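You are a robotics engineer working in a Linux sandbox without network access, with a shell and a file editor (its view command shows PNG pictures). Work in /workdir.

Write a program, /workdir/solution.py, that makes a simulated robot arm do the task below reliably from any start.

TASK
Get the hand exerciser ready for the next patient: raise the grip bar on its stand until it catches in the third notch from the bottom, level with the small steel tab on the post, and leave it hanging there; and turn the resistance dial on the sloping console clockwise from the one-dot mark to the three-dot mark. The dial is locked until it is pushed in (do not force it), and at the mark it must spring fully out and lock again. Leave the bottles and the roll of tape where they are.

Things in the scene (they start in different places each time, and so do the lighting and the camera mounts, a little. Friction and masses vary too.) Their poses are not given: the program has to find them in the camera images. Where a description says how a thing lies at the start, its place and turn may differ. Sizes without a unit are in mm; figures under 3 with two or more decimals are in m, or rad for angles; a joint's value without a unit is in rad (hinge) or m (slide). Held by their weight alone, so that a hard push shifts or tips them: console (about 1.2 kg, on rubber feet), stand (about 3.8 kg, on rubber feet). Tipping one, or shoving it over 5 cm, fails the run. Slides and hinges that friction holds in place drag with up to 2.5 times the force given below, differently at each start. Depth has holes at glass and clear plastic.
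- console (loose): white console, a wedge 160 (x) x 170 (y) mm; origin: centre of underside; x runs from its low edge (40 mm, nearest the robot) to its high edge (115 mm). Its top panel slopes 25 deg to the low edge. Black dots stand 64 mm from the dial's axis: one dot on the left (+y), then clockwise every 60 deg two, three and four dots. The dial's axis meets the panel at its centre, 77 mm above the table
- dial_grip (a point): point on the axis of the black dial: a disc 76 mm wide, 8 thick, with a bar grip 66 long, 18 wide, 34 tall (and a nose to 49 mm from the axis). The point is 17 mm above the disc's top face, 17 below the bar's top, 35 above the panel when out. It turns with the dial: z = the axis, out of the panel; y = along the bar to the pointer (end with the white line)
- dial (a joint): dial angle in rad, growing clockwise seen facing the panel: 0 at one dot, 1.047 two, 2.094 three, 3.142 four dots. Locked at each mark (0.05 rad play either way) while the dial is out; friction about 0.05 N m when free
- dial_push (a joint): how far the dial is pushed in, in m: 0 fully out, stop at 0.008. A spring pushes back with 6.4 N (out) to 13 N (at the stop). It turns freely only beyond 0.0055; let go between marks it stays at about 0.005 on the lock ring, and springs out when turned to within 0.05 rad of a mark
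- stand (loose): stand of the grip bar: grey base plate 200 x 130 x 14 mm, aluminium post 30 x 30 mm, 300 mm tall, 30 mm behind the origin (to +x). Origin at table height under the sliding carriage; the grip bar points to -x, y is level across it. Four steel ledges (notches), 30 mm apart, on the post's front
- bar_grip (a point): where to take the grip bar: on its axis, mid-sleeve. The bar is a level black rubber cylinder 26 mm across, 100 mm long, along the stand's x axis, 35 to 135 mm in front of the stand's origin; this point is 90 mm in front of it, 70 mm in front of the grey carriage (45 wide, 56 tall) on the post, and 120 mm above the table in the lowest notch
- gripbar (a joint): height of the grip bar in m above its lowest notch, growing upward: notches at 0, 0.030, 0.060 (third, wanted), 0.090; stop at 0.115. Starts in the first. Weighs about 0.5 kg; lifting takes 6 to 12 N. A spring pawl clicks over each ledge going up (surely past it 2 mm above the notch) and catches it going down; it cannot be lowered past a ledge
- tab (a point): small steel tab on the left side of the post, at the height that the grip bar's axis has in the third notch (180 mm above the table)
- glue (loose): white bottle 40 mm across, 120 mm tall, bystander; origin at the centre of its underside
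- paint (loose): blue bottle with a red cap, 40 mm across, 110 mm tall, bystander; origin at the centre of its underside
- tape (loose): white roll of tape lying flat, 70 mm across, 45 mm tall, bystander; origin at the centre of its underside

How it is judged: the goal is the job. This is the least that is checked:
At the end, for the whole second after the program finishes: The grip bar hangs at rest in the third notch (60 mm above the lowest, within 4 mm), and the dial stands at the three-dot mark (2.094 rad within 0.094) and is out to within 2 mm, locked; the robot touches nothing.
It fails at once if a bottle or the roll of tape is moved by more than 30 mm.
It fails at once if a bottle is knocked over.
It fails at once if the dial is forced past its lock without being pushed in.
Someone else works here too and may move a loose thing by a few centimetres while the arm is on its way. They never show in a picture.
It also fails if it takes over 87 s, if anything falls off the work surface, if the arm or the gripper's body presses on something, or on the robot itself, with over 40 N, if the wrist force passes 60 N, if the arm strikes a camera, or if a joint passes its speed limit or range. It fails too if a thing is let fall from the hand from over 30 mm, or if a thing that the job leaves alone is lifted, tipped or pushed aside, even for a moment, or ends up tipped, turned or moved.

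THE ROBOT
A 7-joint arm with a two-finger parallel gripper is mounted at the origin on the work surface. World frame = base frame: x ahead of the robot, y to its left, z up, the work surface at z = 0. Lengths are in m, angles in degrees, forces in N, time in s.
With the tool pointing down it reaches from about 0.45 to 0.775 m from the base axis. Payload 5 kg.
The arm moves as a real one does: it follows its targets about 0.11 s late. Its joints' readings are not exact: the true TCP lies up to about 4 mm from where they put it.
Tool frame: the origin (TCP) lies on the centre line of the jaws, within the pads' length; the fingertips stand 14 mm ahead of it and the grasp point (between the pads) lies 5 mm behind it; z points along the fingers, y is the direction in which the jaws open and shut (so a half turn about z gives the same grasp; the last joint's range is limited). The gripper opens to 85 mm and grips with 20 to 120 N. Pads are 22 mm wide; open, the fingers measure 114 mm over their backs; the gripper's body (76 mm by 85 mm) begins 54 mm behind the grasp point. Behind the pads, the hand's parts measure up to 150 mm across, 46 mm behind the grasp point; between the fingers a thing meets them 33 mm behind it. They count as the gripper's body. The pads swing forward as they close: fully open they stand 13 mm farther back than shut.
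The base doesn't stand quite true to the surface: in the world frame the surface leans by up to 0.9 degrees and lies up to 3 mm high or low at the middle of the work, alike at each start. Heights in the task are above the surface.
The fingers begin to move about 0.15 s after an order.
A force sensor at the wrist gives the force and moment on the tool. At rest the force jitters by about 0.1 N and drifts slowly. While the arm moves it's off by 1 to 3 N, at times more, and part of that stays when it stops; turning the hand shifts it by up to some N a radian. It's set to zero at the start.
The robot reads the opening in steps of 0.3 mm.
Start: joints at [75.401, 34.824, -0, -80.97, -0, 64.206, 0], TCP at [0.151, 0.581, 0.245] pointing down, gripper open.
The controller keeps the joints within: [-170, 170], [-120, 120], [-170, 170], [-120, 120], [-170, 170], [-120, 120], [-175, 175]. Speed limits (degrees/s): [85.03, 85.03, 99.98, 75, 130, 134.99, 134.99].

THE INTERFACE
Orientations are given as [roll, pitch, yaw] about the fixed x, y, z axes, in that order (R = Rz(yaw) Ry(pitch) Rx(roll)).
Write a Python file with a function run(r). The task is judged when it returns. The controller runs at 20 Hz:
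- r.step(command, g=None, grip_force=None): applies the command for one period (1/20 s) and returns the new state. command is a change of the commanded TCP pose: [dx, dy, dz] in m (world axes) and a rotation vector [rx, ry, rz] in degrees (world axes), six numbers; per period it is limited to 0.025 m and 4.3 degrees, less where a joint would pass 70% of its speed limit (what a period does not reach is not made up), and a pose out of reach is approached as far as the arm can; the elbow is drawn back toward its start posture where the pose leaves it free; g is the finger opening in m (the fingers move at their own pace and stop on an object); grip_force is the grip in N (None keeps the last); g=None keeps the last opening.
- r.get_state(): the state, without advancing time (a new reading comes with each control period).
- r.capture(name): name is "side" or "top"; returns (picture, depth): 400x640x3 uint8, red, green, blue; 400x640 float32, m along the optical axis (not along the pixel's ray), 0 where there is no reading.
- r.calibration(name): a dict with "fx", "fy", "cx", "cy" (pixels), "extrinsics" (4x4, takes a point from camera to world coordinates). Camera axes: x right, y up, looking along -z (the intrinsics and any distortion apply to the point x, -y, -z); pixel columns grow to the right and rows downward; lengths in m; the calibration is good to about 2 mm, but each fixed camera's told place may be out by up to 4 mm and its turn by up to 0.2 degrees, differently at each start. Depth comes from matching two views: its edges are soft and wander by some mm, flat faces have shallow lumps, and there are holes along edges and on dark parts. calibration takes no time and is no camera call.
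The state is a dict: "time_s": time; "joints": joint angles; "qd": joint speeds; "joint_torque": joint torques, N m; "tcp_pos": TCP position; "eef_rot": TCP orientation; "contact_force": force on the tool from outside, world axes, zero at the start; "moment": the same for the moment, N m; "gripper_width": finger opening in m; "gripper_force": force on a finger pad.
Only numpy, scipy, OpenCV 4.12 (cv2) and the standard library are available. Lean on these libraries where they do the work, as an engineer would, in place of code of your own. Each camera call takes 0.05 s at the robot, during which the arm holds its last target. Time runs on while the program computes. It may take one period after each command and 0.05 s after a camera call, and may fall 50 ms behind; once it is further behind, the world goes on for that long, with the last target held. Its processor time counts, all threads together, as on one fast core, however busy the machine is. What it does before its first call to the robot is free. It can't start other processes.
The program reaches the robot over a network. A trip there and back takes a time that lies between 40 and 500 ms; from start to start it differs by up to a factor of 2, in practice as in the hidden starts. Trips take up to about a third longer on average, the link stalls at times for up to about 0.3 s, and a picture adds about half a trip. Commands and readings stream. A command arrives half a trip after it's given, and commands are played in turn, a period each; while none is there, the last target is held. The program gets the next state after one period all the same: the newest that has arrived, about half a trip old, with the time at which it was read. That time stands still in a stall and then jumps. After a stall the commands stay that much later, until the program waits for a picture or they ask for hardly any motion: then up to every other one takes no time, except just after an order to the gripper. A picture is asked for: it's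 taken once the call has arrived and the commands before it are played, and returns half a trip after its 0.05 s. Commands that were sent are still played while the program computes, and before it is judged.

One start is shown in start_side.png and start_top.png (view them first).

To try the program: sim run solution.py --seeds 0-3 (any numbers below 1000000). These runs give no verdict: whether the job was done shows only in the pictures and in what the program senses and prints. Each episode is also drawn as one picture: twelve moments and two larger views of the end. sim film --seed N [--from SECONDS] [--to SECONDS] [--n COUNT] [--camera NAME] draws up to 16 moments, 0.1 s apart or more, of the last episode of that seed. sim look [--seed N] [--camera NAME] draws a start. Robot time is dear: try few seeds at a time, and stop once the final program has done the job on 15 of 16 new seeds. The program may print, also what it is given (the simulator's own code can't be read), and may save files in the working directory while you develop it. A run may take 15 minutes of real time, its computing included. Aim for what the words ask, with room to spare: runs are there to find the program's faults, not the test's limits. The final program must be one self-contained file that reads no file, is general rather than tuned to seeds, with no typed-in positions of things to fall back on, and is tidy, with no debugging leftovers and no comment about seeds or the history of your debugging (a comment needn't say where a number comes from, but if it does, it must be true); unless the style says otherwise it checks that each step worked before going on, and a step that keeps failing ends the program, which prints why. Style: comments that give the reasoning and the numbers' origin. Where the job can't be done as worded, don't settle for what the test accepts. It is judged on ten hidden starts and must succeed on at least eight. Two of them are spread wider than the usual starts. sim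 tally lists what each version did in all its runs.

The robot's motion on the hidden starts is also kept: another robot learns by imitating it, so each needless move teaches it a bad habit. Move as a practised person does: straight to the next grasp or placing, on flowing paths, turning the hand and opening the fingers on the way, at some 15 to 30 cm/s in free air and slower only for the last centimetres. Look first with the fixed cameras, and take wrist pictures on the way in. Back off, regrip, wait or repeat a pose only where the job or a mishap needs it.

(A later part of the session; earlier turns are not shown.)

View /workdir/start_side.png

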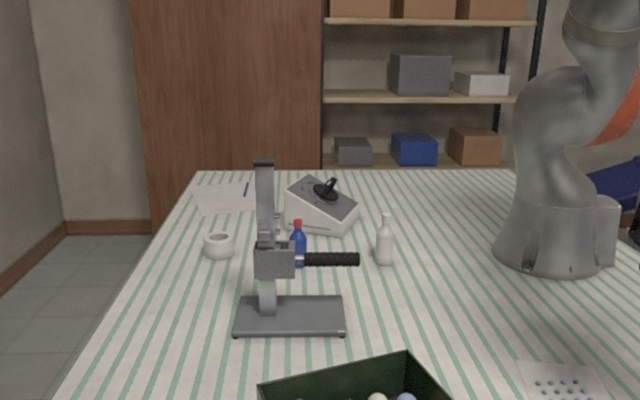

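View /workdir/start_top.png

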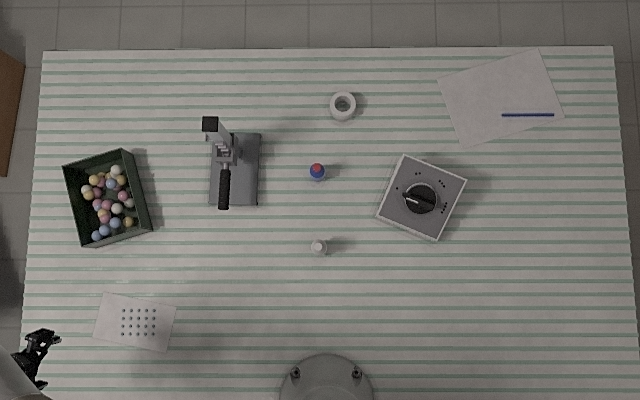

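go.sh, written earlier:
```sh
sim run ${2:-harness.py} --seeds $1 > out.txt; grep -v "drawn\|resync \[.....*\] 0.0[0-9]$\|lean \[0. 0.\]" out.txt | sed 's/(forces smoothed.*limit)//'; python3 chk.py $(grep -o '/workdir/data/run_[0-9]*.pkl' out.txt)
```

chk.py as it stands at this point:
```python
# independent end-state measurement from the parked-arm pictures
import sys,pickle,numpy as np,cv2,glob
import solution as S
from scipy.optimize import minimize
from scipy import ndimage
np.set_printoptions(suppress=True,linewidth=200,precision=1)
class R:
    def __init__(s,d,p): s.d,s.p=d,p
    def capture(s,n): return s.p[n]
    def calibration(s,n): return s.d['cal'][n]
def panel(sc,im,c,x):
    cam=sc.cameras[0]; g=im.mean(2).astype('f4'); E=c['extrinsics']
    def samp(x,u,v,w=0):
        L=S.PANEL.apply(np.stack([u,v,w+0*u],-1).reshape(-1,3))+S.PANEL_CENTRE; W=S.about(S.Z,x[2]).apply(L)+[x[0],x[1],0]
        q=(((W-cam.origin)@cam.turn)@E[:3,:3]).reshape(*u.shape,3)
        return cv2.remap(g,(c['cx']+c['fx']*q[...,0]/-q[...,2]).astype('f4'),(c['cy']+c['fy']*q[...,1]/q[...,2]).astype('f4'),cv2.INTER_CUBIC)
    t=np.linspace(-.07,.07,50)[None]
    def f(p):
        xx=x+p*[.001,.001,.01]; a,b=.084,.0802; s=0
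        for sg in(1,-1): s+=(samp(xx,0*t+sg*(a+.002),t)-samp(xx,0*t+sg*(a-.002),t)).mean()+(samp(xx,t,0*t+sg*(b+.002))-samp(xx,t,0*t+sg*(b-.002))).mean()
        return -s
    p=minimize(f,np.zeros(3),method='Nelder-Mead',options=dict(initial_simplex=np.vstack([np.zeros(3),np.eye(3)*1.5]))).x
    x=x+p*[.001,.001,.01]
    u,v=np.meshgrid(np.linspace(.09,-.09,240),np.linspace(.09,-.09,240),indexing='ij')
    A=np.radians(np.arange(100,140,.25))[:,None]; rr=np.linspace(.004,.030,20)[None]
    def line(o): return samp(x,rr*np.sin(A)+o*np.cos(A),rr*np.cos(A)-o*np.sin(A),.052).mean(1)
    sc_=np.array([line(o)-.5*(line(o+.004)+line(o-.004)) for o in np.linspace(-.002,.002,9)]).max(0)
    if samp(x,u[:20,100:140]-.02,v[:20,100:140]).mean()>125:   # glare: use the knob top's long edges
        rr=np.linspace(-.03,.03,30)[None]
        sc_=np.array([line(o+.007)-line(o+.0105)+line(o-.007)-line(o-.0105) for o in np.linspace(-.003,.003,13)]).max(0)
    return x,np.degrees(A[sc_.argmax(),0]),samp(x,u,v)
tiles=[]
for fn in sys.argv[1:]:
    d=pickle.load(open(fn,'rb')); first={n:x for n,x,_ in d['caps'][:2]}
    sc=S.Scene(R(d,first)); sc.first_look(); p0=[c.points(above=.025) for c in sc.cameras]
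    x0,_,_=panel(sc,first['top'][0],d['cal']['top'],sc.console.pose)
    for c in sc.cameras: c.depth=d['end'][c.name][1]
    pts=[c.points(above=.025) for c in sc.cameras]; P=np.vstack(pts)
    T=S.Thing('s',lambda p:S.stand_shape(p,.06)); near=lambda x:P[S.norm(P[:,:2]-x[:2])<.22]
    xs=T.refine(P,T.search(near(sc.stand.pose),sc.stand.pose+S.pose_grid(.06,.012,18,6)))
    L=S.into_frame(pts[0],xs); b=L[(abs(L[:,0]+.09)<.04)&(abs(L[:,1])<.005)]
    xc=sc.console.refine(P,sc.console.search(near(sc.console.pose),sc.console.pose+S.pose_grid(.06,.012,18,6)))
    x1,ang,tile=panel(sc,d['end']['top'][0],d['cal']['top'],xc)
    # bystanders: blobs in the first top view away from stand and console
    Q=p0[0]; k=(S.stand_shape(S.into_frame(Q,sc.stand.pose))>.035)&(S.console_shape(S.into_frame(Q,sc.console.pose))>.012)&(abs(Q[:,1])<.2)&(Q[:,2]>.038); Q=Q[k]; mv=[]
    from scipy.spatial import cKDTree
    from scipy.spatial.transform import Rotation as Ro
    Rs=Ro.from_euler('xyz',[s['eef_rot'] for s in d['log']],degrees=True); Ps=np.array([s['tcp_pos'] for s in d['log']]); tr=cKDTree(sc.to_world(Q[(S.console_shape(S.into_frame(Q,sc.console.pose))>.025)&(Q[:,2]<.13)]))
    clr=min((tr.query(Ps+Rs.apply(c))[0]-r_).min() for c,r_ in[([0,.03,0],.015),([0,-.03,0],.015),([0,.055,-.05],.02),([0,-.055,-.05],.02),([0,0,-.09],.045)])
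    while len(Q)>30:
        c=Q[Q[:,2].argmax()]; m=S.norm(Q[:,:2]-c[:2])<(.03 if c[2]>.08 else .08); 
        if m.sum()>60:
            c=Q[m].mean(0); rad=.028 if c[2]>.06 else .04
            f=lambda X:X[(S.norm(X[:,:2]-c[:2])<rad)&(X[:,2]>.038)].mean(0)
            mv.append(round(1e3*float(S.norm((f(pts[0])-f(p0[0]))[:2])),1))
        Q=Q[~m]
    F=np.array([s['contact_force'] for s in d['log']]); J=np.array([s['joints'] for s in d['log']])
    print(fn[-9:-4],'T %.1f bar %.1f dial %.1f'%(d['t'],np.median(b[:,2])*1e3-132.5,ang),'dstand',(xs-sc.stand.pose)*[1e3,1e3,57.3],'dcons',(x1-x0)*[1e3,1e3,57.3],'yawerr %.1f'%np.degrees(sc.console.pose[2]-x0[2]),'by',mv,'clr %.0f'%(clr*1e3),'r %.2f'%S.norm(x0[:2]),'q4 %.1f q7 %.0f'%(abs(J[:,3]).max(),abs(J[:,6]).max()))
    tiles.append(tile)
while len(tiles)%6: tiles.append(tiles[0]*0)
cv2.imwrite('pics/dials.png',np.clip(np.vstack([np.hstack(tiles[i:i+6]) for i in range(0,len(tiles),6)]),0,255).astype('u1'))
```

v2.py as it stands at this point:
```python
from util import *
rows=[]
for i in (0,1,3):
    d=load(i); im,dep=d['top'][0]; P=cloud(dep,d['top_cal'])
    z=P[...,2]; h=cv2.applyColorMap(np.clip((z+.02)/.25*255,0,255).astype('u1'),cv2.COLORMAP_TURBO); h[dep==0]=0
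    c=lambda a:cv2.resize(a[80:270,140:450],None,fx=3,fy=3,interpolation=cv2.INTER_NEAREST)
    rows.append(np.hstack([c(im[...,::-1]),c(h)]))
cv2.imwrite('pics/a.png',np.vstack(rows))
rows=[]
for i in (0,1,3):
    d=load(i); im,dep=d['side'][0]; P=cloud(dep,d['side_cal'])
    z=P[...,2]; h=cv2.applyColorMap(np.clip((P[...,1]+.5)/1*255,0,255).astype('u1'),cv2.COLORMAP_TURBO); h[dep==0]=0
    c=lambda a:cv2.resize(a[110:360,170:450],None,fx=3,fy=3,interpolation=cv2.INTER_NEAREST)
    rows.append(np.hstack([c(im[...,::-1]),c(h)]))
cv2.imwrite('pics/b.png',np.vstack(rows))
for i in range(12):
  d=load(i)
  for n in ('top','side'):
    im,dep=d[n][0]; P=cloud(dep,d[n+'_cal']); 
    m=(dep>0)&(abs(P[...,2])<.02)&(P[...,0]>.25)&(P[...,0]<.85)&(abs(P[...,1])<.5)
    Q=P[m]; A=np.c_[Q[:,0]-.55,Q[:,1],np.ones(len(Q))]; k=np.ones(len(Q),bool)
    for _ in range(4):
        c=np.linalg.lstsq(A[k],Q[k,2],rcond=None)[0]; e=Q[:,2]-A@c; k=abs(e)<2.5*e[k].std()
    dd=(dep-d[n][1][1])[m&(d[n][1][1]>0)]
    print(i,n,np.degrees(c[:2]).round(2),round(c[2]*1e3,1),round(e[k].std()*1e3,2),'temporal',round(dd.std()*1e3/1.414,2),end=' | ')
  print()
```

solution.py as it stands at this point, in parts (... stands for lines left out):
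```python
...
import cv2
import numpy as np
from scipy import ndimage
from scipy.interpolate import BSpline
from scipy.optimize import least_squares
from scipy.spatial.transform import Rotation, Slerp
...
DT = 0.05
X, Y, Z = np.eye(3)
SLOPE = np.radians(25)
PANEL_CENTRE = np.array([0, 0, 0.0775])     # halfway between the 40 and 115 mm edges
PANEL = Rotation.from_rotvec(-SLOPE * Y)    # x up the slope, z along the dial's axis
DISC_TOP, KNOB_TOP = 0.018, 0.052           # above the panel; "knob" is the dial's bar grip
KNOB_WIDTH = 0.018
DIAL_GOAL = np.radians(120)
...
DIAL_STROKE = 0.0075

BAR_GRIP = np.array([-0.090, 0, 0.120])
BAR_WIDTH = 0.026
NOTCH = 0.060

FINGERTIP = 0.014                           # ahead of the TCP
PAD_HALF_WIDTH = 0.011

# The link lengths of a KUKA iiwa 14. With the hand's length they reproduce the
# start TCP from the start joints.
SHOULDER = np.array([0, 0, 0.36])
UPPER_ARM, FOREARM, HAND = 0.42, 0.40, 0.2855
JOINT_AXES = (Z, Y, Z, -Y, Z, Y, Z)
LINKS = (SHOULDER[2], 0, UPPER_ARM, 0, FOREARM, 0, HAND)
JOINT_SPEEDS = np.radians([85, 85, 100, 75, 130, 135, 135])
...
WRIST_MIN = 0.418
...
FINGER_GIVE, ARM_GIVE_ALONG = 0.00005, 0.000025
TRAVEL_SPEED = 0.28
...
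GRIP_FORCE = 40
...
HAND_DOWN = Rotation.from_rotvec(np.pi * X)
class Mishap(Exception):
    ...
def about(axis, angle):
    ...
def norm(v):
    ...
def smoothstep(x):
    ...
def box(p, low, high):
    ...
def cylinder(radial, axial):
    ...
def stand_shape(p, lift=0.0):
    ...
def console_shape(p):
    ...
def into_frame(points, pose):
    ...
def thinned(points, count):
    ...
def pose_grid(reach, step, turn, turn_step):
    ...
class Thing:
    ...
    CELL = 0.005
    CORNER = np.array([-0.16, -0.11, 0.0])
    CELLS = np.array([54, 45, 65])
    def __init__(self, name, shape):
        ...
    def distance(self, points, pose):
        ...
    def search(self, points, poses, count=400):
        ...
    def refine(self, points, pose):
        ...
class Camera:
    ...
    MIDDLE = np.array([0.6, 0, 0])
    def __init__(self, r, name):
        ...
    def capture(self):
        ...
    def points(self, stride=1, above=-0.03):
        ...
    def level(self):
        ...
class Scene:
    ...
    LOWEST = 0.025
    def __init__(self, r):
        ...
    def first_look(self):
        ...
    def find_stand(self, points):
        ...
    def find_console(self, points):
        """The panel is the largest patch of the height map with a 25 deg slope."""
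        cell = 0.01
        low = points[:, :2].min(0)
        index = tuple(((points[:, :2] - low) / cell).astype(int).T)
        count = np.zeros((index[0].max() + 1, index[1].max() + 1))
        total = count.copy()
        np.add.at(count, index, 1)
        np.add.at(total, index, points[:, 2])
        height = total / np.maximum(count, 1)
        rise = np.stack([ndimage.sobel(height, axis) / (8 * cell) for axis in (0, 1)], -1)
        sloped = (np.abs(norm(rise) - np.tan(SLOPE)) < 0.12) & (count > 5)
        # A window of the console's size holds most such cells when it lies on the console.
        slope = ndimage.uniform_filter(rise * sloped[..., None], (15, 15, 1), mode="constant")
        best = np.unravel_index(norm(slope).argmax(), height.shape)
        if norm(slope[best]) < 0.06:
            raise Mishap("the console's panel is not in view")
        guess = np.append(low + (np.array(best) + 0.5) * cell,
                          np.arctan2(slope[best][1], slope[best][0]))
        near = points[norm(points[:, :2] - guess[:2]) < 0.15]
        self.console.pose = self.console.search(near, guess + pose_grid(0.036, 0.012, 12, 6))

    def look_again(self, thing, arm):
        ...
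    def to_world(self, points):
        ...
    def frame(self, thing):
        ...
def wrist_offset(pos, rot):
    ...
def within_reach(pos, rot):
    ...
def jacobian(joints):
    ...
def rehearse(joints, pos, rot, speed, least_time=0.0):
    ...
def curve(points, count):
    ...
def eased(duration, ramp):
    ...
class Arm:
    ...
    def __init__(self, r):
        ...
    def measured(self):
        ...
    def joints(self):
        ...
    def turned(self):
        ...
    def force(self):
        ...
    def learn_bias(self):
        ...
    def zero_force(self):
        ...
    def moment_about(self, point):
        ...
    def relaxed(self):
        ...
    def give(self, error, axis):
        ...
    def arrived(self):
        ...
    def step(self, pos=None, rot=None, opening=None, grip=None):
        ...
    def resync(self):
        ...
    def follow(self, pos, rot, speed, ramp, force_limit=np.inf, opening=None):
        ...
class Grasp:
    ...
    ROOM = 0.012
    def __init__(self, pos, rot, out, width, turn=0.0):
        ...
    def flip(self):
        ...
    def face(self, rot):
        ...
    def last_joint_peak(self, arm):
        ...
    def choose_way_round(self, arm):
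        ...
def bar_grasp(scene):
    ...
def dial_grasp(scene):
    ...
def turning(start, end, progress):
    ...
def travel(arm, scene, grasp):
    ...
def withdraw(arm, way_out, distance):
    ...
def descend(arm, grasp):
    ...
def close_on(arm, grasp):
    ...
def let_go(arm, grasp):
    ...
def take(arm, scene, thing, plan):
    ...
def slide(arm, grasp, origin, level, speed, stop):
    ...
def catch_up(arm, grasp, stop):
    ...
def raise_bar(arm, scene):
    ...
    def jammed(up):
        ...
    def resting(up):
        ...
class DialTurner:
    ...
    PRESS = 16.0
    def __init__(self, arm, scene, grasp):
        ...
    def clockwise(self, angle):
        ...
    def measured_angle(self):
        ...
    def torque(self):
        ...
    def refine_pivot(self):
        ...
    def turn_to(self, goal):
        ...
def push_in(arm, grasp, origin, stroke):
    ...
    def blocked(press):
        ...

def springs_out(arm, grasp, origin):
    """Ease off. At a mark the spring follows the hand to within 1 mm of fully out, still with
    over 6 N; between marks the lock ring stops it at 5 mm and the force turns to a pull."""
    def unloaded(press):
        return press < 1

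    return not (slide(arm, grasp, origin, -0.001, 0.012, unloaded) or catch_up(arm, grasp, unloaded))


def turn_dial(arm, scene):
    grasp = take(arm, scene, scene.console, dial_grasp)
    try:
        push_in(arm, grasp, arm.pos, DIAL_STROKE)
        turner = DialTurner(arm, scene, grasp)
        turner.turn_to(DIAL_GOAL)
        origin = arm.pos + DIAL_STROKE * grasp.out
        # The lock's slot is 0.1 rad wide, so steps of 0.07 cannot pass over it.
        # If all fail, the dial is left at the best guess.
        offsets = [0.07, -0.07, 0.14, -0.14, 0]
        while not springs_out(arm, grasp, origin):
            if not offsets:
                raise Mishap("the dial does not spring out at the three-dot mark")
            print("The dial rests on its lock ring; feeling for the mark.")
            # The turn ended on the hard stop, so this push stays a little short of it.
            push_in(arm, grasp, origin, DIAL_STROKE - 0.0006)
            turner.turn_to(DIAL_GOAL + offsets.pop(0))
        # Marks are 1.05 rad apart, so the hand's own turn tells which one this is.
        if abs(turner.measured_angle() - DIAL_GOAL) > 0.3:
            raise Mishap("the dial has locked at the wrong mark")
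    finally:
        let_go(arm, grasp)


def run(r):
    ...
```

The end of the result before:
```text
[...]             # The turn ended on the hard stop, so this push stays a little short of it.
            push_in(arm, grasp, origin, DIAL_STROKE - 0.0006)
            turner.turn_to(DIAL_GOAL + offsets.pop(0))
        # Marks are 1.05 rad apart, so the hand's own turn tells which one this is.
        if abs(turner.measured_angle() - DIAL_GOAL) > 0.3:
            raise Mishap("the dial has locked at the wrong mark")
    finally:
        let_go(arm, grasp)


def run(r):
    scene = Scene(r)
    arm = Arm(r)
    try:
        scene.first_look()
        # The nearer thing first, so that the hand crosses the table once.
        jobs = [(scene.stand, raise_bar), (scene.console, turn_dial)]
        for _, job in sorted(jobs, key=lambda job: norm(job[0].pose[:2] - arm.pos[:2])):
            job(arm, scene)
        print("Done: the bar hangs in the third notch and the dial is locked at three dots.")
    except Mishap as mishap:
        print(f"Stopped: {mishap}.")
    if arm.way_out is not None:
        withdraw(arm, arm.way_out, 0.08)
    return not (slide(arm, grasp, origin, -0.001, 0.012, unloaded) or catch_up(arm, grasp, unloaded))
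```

```bash
cd /workdir; python3 - <<'E'
s=open('solution.py').read()
def rep(a,b):
    global s
    assert s.count(a)==1,a
    s=s.replace(a,b)
rep("PAD_HALF_WIDTH = 0.011\n","")
rep("to within 1 mm of fully out","to within 2 mm of fully out")
rep("    return not (slide(arm, grasp, origin, -0.001, 0.012, unloaded) or catch_up(arm, grasp, unloaded))","    return not (slide(arm, grasp, origin, -0.001, 0.012, unloaded)\n                or catch_up(arm, grasp, unloaded))")
rep("            # The turn ended on the hard stop,","            # The turn may have ended on the hard stop,")
rep("        # A window of the console's size holds most such cells when it lies on the console.\n","        # A window of the console's size holds most such cells when it lies on the console;\n        # their mean slope points along its x axis.\n")
rep("            # The turn may have ended on the hard stop, so this push stays a little short of it.","            # The turn may have ended on the hard stop, so this push is a little shorter.")
open('solution.py','w').write(s)
E
sed -n 326,530p solution.py
cat > marg.py <<'E'
import solution as S,inspect,textwrap,glob,pickle,numpy as np
src=textwrap.dedent(inspect.getsource(S.Scene.find_console)).replace("    if norm(slope[best])","    m=norm(slope).copy(); m[max(best[0]-16,0):best[0]+16,max(best[1]-16,0):best[1]+16]=0; print('%.2f/%.2f'%(norm(slope[best]),m.max()),end=' ')\n    if norm(slope[best])")
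exec(src,S.__dict__); S.Scene.find_console=S.find_console
class R:
    def capture(s,n): return s.d[n][1]
    def calibration(s,n): return s.d[n+'_cal']
for f in glob.glob('data/s*.pkl'):
    r=R(); r.d=pickle.load(open(f,'rb')); S.Scene(r).first_look()
E
python3 marg.py; echo; sh go.sh 100-107
```

```text

def jacobian(joints):
    turn, place, axes, places = np.eye(3), np.zeros(3), [], []
    for axis, link, angle in zip(JOINT_AXES, LINKS, joints):
        axes.append(turn @ axis)
        places.append(place)
        turn = turn @ cv2.Rodrigues(axis * angle)[0]
        place = place + link * turn[:, 2]
    return np.hstack([np.cross(axes, place - np.array(places)), axes]).T


def rehearse(joints, pos, rot, speed, least_time=0.0):
    """Predict the joints along a path, and the time that each piece of it needs.

    In trial moves the controller took the least joint motion and drew joint 3 back
    to zero at 0.7 /s. It drops motion beyond 70% of a joint's speed, so 58% is planned,
    and beyond 4.3 deg of the hand's turn a period (86 deg/s), so 78 deg/s is planned.
    """
    track, times = [joints], []
    for move in np.c_[np.diff(pos, axis=0), (rot[1:] * rot[:-1].inv()).as_rotvec()]:
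        jac = jacobian(joints)
        inverse = np.linalg.solve(jac @ jac.T + 1e-5 * np.eye(6), jac).T
        change = inverse @ move
        time = max(norm(move[:3]) / speed, norm(move[3:]) / np.radians(78),
                   np.max(np.abs(change) / JOINT_SPEEDS) / 0.58, least_time)
        joints = joints + change - 0.7 * time * joints[2] * (np.eye(7) - inverse @ jac)[2]
        track.append(joints)
        times.append(time)
    return np.array(track), np.array(times)


def curve(points, count):
    """Evenly spaced points on the B-spline with these control points, and their distances."""
    degree = min(3, len(points) - 1)
    knots = np.r_[[0] * degree, np.linspace(0, 1, len(points) - degree + 1), [1] * degree]
    spline, u = BSpline(knots, np.array(points), degree), np.linspace(0, 1, count)
    run = np.r_[0, np.cumsum(norm(np.diff(spline(u), axis=0)))]
    even = np.linspace(0, run[-1], count)
    return spline(np.interp(even, run, u)), even


def eased(duration, ramp):
    """Progress from 0 to 1, a value a period, with smooth ramps of the speed at both ends."""
    ramp = min(ramp, duration)
    count = int(np.ceil((duration + ramp) / DT))
    t = (np.arange(count) + 0.5) * (duration + ramp) / count
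    speed = smoothstep(t / ramp) * smoothstep((t[-1] + t[0] - t) / ramp)
    return np.cumsum(speed) / speed.sum()


class Arm:
    """Keeps the commanded pose, and the wrist force freed of the sensor's offset."""

    def __init__(self, r):
        self.r = r
        self.state = r.get_state()
        self.pos, self.rot = self.measured()
        self.start_rot = self.rot.as_matrix()
        self.fresh = True
        self.way_out = None     # set while the open fingers stand around a thing
        # The sensor is zeroed in world axes but its offset turns with the hand, so in
        # free air it reads (R - R_start) b. These are the normal equations for b.
        self.bias_lhs, self.bias_rhs = 0.5 * np.eye(3), np.zeros(3)
        self.tare = np.zeros(3)

    def measured(self):
        return (np.array(self.state["tcp_pos"]),
                Rotation.from_euler("xyz", self.state["eef_rot"], degrees=True))

    def joints(self):
        return np.radians(self.state["joints"])

    def turned(self):
        return self.measured()[1].as_matrix() - self.start_rot

    def force(self):
        bias = self.turned() @ np.linalg.solve(self.bias_lhs, self.bias_rhs)
        return self.state["contact_force"] - bias - self.tare

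    def learn_bias(self):
        turned = self.turned()
        self.bias_lhs += turned.T @ turned
        self.bias_rhs += turned.T @ self.state["contact_force"]

    def zero_force(self):
        self.tare = self.tare + self.force()

    def moment_about(self, point):
        """The outside moment about a point. Both numbers were fitted to the sensor's readings:
        it sits 0.21 behind the TCP and shows the hand's weight as 1.05 N m when level."""
        pos, rot = self.measured()
        tool = rot.apply(Z)
        return (self.state["moment"] + np.cross(pos - 0.21 * tool - point, self.force())
                - 1.05 * np.cross(tool, -Z))

    def relaxed(self):
        """Where the TCP would put no sideways load on what it holds. Made of readings
        alone, it does not depend on the link's delay."""
        return self.measured()[0] + FINGER_GIVE * self.force()

    def give(self, error, axis):
        """One period's share of a position error, less its part along an axis."""
        return 0.25 * self.fresh * (error - (error @ axis) * axis)

    def arrived(self):
        return norm(self.measured()[0] - self.pos) < 0.0005

    def step(self, pos=None, rot=None, opening=None, grip=None):
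        pos = self.pos if pos is None else pos
        rot = self.rot if rot is None else rot
        command = np.r_[pos - self.pos, (rot * self.rot.inv()).as_rotvec(degrees=True)]
        before = self.state["time_s"]
        self.state = self.r.step(command, opening, grip)
        self.fresh = self.state["time_s"] > before
        self.pos, self.rot = pos, rot

    def resync(self):
        """At rest in free air: write off what the controller dropped at its speed limits."""
        self.state = self.r.get_state()
        pos, rot = self.measured()
        if norm(pos - self.pos) > 0.001 or (rot * self.rot.inv()).magnitude() > 0.005:
            self.pos, self.rot = pos, rot

    def follow(self, pos, rot, speed, ramp, force_limit=np.inf, opening=None):
        """Run along a path in free air; a force over the limit means it has met something."""
        times = rehearse(self.joints(), pos, rot, speed)[1]
        clock = np.r_[0, np.cumsum(ndimage.gaussian_filter1d(times, 2) + 1e-6)]
        index = np.arange(len(pos))
        at = np.interp(eased(clock[-1], ramp) * clock[-1], clock, index)
        places = np.c_[tuple(np.interp(at, index, column) for column in pos.T)]
        for place, turn in zip(places, Slerp(index, rot)(at)):
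            # The jaws keep their opening until they are clear of what they last held.
            self.step(place, turn, opening if norm(place - pos[0]) > 0.04 else None)
            force = norm(self.force())
            if force > force_limit:
                raise Mishap("the hand met something on its way")
            if force < 8 and self.state["gripper_force"] < 0.3:
                self.learn_bias()


# --------------------------------------------------------------------- grasps

class Grasp:
    """A TCP pose, the direction in which the hand leaves it, and the width of what it holds."""
    # Room at each side of the thing on the way down: cameras and arm together may
    # be out by about 10 mm.
    ROOM = 0.012

    def __init__(self, pos, rot, out, width, turn=0.0):
        self.pos, self.rot, self.out, self.width = pos, rot, out, width
        self.turn = turn        # to be made clockwise about `out` while holding on
        self.opening = width + 2 * self.ROOM
        # Here the fingertips are some 30 mm above the thing.
        self.hover = pos + 0.055 * out

    def flip(self):
        self.rot = self.rot * about(Z, np.pi)

    def face(self, rot):
        """Of the two equivalent ways round, take the one nearer to rot."""
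        if self.rot.apply(Y) @ rot.apply(Y) < 0:
            self.flip()

    def last_joint_peak(self, arm):
        """How far joint 7 would go on the way here and through the turn."""
        share = np.linspace(0, 1, 16)
        pos = np.vstack([arm.pos + np.outer(share, self.pos - arm.pos), [self.pos] * len(share)])
        rot = Rotation.concatenate([turning(arm.rot, self.rot, share),
                                    about(self.out, -self.turn * share) * self.rot])
        # Rehearsed slowly: joint 7 goes farthest once the elbow has swung back.
        track = rehearse(arm.joints(), pos, within_reach(pos, rot), TRAVEL_SPEED, 0.4)[0]
        return np.abs(track[:, 6]).max()

    def choose_way_round(self, arm):
        """Keep joint 7 well inside its range; between equals, turn the hand less."""
        costs = []
        for _ in range(2):
            costs.append(self.last_joint_peak(arm) + 0.2 * (self.rot * arm.rot.inv()).magnitude())
            self.flip()
        if costs[1] < costs[0]:
            self.flip()


def bar_grasp(scene):
    """From straight above, which leaves 60 mm between the gripper's body and the post."""
    origin, frame = scene.frame(scene.stand)
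    pos = origin + frame.apply(BAR_GRIP)
    return Grasp(pos, within_reach(pos, frame * HAND_DOWN), frame.apply(Z), BAR_WIDTH)


def dial_grasp(scene):
    """Across the knob and along the dial's axis, or as near to that as the arm can.

    The panel faces the robot, so at a near console the wrist would have to come closer
    than the elbow allows. The hand then leans, and keeps that lean relative to the dial
    all through the turn. Leaning along the knob keeps the pads flat on it; leaning
    across it leaves only edges in contact, so that counts three times as much.
    """
    origin, frame = scene.frame(scene.console)
    centre, panel = origin + frame.apply(PANEL_CENTRE), frame * PANEL
    axis = panel.apply(Z)
    along, across = np.radians(np.mgrid[-40:41, 0:27]).reshape(2, -1)
    back = np.c_[np.sin(across), np.cos(across) * np.sin(along), np.cos(across) * np.cos(along)]
    # The pads reach 24 mm down the 34 mm knob; less if they lean across it, so that
    # the two edges in contact stay nearly opposite each other.
0.15/0.01 0.17/0.01 0.16/0.01 0.14/0.01 0.15/0.01 0.14/0.01 0.16/0.02 0.13/0.01 0.16/0.02 0.15/0.01 0.18/0.01 0.14/0.01 
seed 100: ran (21.28 s, 0.17 s of it while the program computed)
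  peaks : {'wrist_N': 19.07, 'joint_speed': 0.57}
  printed:
    Done: the bar hangs in the third notch and the dial is locked at three dots.
    T 18.5 /workdir/data/run_20704359220.pkl
seed 101: ran (21.51 s, 0.17 s of it while the program computed)
  peaks : {'wrist_N': 16.08, 'joint_speed': 0.53}
  printed:
    Done: the bar hangs in the third notch and the dial is locked at three dots.
    T 18.4 /workdir/data/run_20701158898.pkl
seed 102: ran (21.0 s, 0.19 s of it while the program computed)
  peaks : {'wrist_N': 13.71, 'joint_speed': 0.57}
  printed:
    Done: the bar hangs in the third notch and the dial is locked at three dots.
    T 18.2 /workdir/data/run_20699658066.pkl
seed 103: ran (23.1 s, 0.17 s of it while the program computed)
  peaks : {'wrist_N': 17.77, 'joint_speed': 0.59}
  printed:
    Done: the bar hangs in the third notch and the dial is locked at three dots.
    T 20.3 /workdir/data/run_20704068561.pkl
seed 104: ran (21.13 s, 0.19 s of it while the program computed)
  peaks : {'wrist_N': 16.86, 'joint_speed': 0.61}
  printed:
    Done: the bar hangs in the third notch and the dial is locked at three dots.
    T 18.1 /workdir/data/run_20737664659.pkl
seed 105: ran (21.76 s, 0.19 s of it while the program computed)
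  peaks : {'wrist_N': 17.39, 'joint_speed': 0.59}
  printed:
    Done: the bar hangs in the third notch and the dial is locked at three dots.
    T 18.8 /workdir/data/run_20741732553.pkl
seed 106: ran (21.57 s, 0.18 s of it while the program computed)
  peaks : {'wrist_N': 16.94, 'joint_speed': 0.52}
  printed:
    Done: the bar hangs in the third notch and the dial is locked at three dots.
    T 18.5 /workdir/data/run_20741839879.pkl
seed 107: ran (21.92 s, 0.17 s of it while the program computed)
  peaks : {'wrist_N': 17.0, 'joint_speed': 0.58}
  printed:
    Done: the bar hangs in the third notch and the dial is locked at three dots.
    T 19.0 /workdir/data/run_20742066125.pkl
8 run
59220 T 18.5 bar 56.4 dial 119.3 dstand [ 1.4 -0.4  0.2] dcons [-0.1  0.   0. ] yawerr -0.5 by [1.0, 2.4, 0.7] clr 92 r 0.70 q4 103.3 q7 97
58898 T 18.4 bar 58.9 dial 120.5 dstand [ 0.4 -1.2 -0.2] dcons [-0.1  0.   0.1] yawerr 0.2 by [1.5, 2.1, 2.9] clr 37 r 0.71 q4 100.0 q7 141
58066 T 18.2 bar 60.1 dial 118.0 dstand [ 1.4 -0.3 -0.8] dcons [-0.1  0.  -0. ] yawerr 0.1 by [2.0, 0.2, 2.4] clr 62 r 0.51 q4 118.8 q7 57
68561 T 20.3 bar 58.3 dial 117.8 dstand [ 0.2 -0.2  0.2] dcons [-0.1 -0.4  0.2] yawerr 1.5 by [0.9, 1.4, 5.5] clr 42 r 0.55 q4 118.8 q7 131
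64659 T 18.1 bar 58.6 dial 118.7 dstand [ 1.2  0.8 -0. ] dcons [-0.  0.  0.] yawerr -0.2 by [4.2, 2.1, 3.1] clr 51 r 0.62 q4 110.4 q7 50
32553 T 18.8 bar 58.0 dial 119.0 dstand [ 1.8  1.3 -0.4] dcons [-0.2 -0.   0.1] yawerr -0.3 by [1.5, 0.1, 0.7] clr 71 r 0.66 q4 106.3 q7 62
39879 T 18.5 bar 59.8 dial 119.5 dstand [ 0.6  0.3 -0.7] dcons [0.9 0.3 0.1] yawerr 0.2 by [1.1, 2.6, 3.3] clr 44 r 0.68 q4 117.0 q7 138
66125 T 19.0 bar 59.5 dial 118.2 dstand [ 1.   0.4 -1. ] dcons [-0.5  0.2 -0.1] yawerr 0.1 by [0.6, 1.2, 5.0, 1.8] clr 70 r 0.68 q4 108.7 q7 71
```

```bash
cd /workdir; cat > c2.py <<'E'
import sys,glob
src=open('chk.py').read().split("tiles=[]")[0].replace("np.arange(100,140,.25)","np.arange(A0-20,A0+20,.25)"); exec(src)
a=[]
for fn in sorted(glob.glob('data/run_207*'))+sorted(glob.glob('data/run_20[01]*')):
    d=pickle.load(open(fn,'rb')); first={n:x for n,x,_ in d['caps'][:2]}
    sc=S.Scene(R(d,first)); sc.first_look(); A0=0
    x0,a0,_=panel(sc,first['top'][0],d['cal']['top'],sc.console.pose); A0=120
    _,a1,_=panel(sc,d['end']['top'][0],d['cal']['top'],x0)
    def bar(z):
        L=S.into_frame(sc.cameras[1].points(above=.025),sc.stand.pose); return np.median(L[(abs(L[:,0]+.09)<.04)&(abs(L[:,1])<.016)&(abs(L[:,2]-z)<.04),2])
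    b0=bar(.12); sc.cameras[1].depth=d['end']['side'][1]
    z=[s['tcp_pos'][2] for s in d['log'] if s['fn']=='slide<raise_bar']
    e=np.degrees(sc.console.pose[2]-x0[2]); a.append([a0,a1,a1+e]); print(fn[-9:-4],'start %.1f end %.1f yawerr %.1f  bar rise: side camera %.1f, hand %.1f'%(a0,a1,e,1e3*(bar(.18)-b0),1e3*(z[-1]-z[0])))
print(np.mean(a,0).round(2).tolist(),np.std(a,0).round(2).tolist())
E
python3 c2.py
```

```text
58898 start 1.8 end 120.2 yawerr 0.2  bar rise: side camera 61.2, hand 60.0
68561 start -0.2 end 117.5 yawerr 1.5  bar rise: side camera 58.5, hand 59.9
59220 start 0.8 end 120.5 yawerr -0.5  bar rise: side camera 63.6, hand 60.0
64659 start -1.0 end 118.7 yawerr -0.2  bar rise: side camera 57.3, hand 60.0
32553 start -2.0 end 119.0 yawerr -0.3  bar rise: side camera 58.7, hand 60.2
39879 start -0.8 end 119.5 yawerr 0.2  bar rise: side camera 60.9, hand 60.1
66125 start -1.2 end 118.0 yawerr 0.1  bar rise: side camera 62.5, hand 60.0
98656 start 1.8 end 121.0 yawerr -0.6  bar rise: side camera 61.9, hand 60.0
62395 start -0.8 end 119.8 yawerr 0.3  bar rise: side camera 60.5, hand 60.1
80375 start 0.5 end 118.2 yawerr -0.7  bar rise: side camera 58.1, hand 60.0
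90525 start 1.8 end 118.5 yawerr -0.3  bar rise: side camera 59.2, hand 60.0
87477 start -1.0 end 118.0 yawerr -0.2  bar rise: side camera 60.2, hand 60.0
70459 start -0.5 end 120.2 yawerr 0.4  bar rise: side camera 57.1, hand 60.0
28307 start -2.5 end 119.0 yawerr 0.5  bar rise: side camera 59.1, hand 60.0
74751 start -0.8 end 118.5 yawerr 0.4  bar rise: side camera 58.6, hand 60.0
88326 start -1.2 end 118.7 yawerr -0.6  bar rise: side camera 60.6, hand 60.1
80682 start 1.0 end 120.5 yawerr -0.1  bar rise: side camera 58.4, hand 60.0
[-0.26, 119.18, 119.18] [1.26, 1.01, 1.0]
```

```bash
cd /workdir; sim run solution.py --seeds 108-115 | tee out.txt | sed 's/(forces smoothed.*limit)//' | grep -v "drawn\|printed"; python3 - <<'E'
import cv2,re,numpy as np
fs=re.findall(r'/workdir/pics/film\S+png',open('out.txt').read()); ims=[cv2.imread(f)[675:] for f in fs]
ims=[np.hstack([i[100:330,120:500],i[120:350,780:1100]]) for i in ims]
cv2.imwrite('pics/a.png',cv2.resize(np.vstack([np.hstack(ims[i:i+2]) for i in range(0,8,2)]),None,fx=1.4,fy=1.4,interpolation=cv2.INTER_CUBIC))
E
sim tally
```

View /workdir/pics/a.png

```text
seed 108: ran (19.69 s)
  peaks : {'wrist_N': 17.48, 'joint_speed': 0.61}
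    Done: the bar hangs in the third notch and the dial is locked at three dots.
seed 109: ran (20.29 s)
  peaks : {'wrist_N': 19.11, 'joint_speed': 0.58}
    Done: the bar hangs in the third notch and the dial is locked at three dots.
seed 110: ran (19.6 s)
  peaks : {'wrist_N': 16.89, 'joint_speed': 0.37}
    Done: the bar hangs in the third notch and the dial is locked at three dots.
seed 111: ran (20.46 s)
  peaks : {'wrist_N': 17.41, 'joint_speed': 0.63}
    Done: the bar hangs in the third notch and the dial is locked at three dots.
seed 112: ran (19.82 s, 0.05 s of it while the program computed)
  peaks : {'wrist_N': 17.97, 'joint_speed': 0.62}
    Done: the bar hangs in the third notch and the dial is locked at three dots.
seed 113: ran (20.17 s)
  peaks : {'wrist_N': 20.44, 'joint_speed': 0.64}
    Done: the bar hangs in the third notch and the dial is locked at three dots.
seed 114: ran (19.77 s)
  peaks : {'wrist_N': 15.82, 'joint_speed': 0.41}
    Done: the bar hangs in the third notch and the dial is locked at three dots.
seed 115: ran (19.36 s)
  peaks : {'wrist_N': 13.34, 'joint_speed': 0.46}
    Done: the bar hangs in the third notch and the dial is locked at three dots.
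8 run
version 1, grab.py: 2 runs, on seeds 0-1; peak wrist force 0 N, highest fall 0 mm, largest shift of a thing to be left alone 0 mm
version 2, grab.py: 10 runs, on seeds 2-11; peak wrist force 0 N, highest fall 0 mm, largest shift of a thing to be left alone 0 mm
version 3, probe.py: 1 runs, on seeds 0; peak wrist force 2 N, highest fall 0 mm, largest shift of a thing to be left alone 0 mm
version 4, exp1.py: 1 runs, on seeds 0; peak wrist force 60 N, highest fall 0 mm, largest shift of a thing to be left alone 0 mm
version 5, harness.py: 12 runs, on seeds 0-11; peak wrist force 20 N, highest fall 0 mm, largest shift of a thing to be left alone 0 mm
version 6, t_lean.py: 1 runs, on seeds 3; peak wrist force 18 N, highest fall 0 mm, largest shift of a thing to be left alone 0 mm
version 7, t_ring.py: 1 runs, on seeds 9; peak wrist force 37 N, highest fall 0 mm, largest shift of a thing to be left alone 0 mm
version 8, t_lean.py: 1 runs, on seeds 3; peak wrist force 18 N, highest fall 0 mm, largest shift of a thing to be left alone 0 mm
version 9, t_miss.py: 1 runs, on seeds 0; peak wrist force 20 N, highest fall 0 mm, largest shift of a thing to be left alone 0 mm
version 10, harness.py: 8 runs, on seeds 100-107; peak wrist force 19 N, highest fall 0 mm, largest shift of a thing to be left alone 0 mm
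version 11, solution.py as it stands: 8 runs, on seeds 108-115; peak wrist force 20 N, highest fall 0 mm, largest shift of a thing to be left alone 0 mm
```

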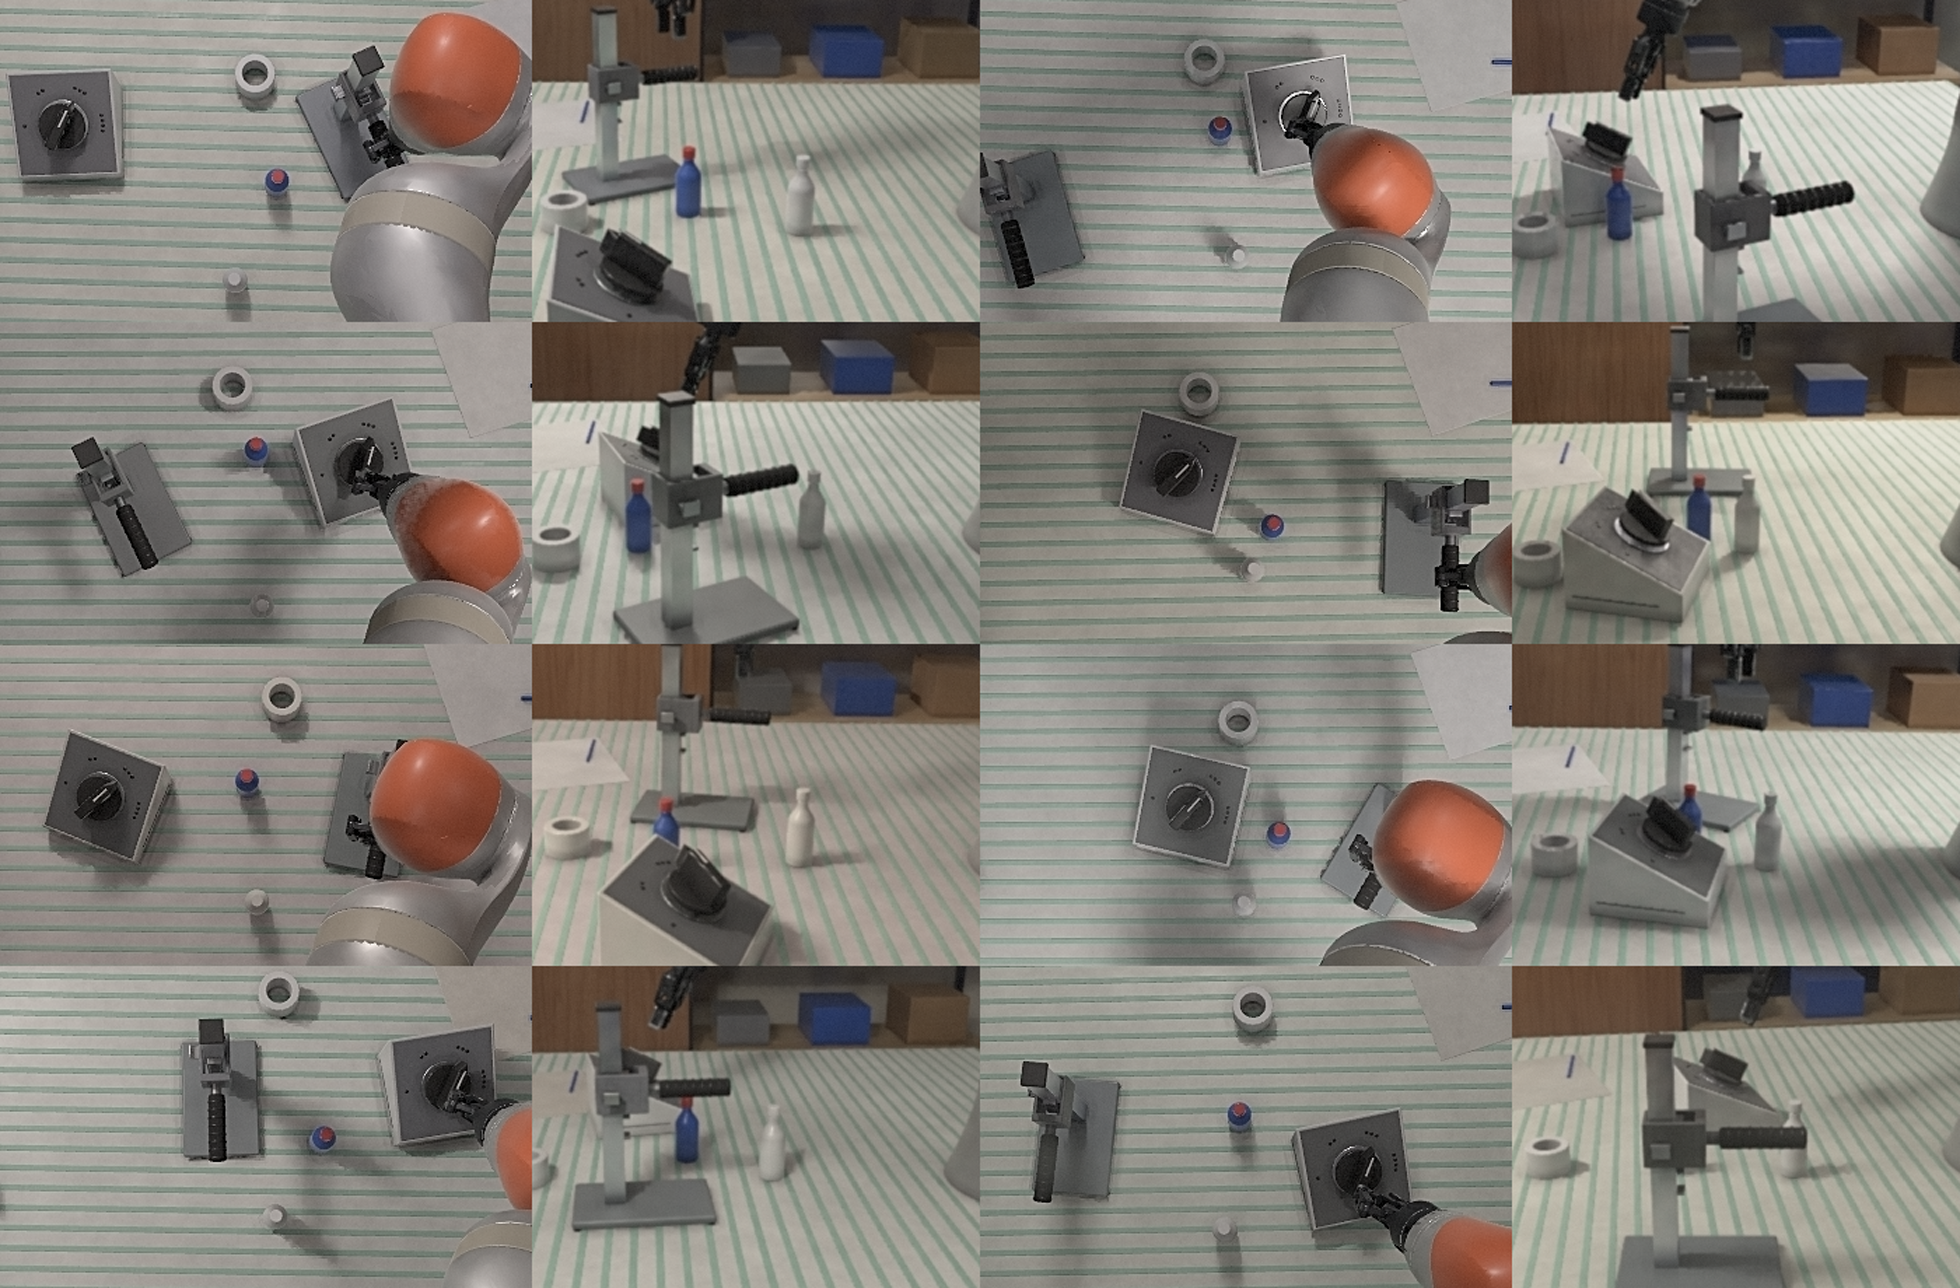

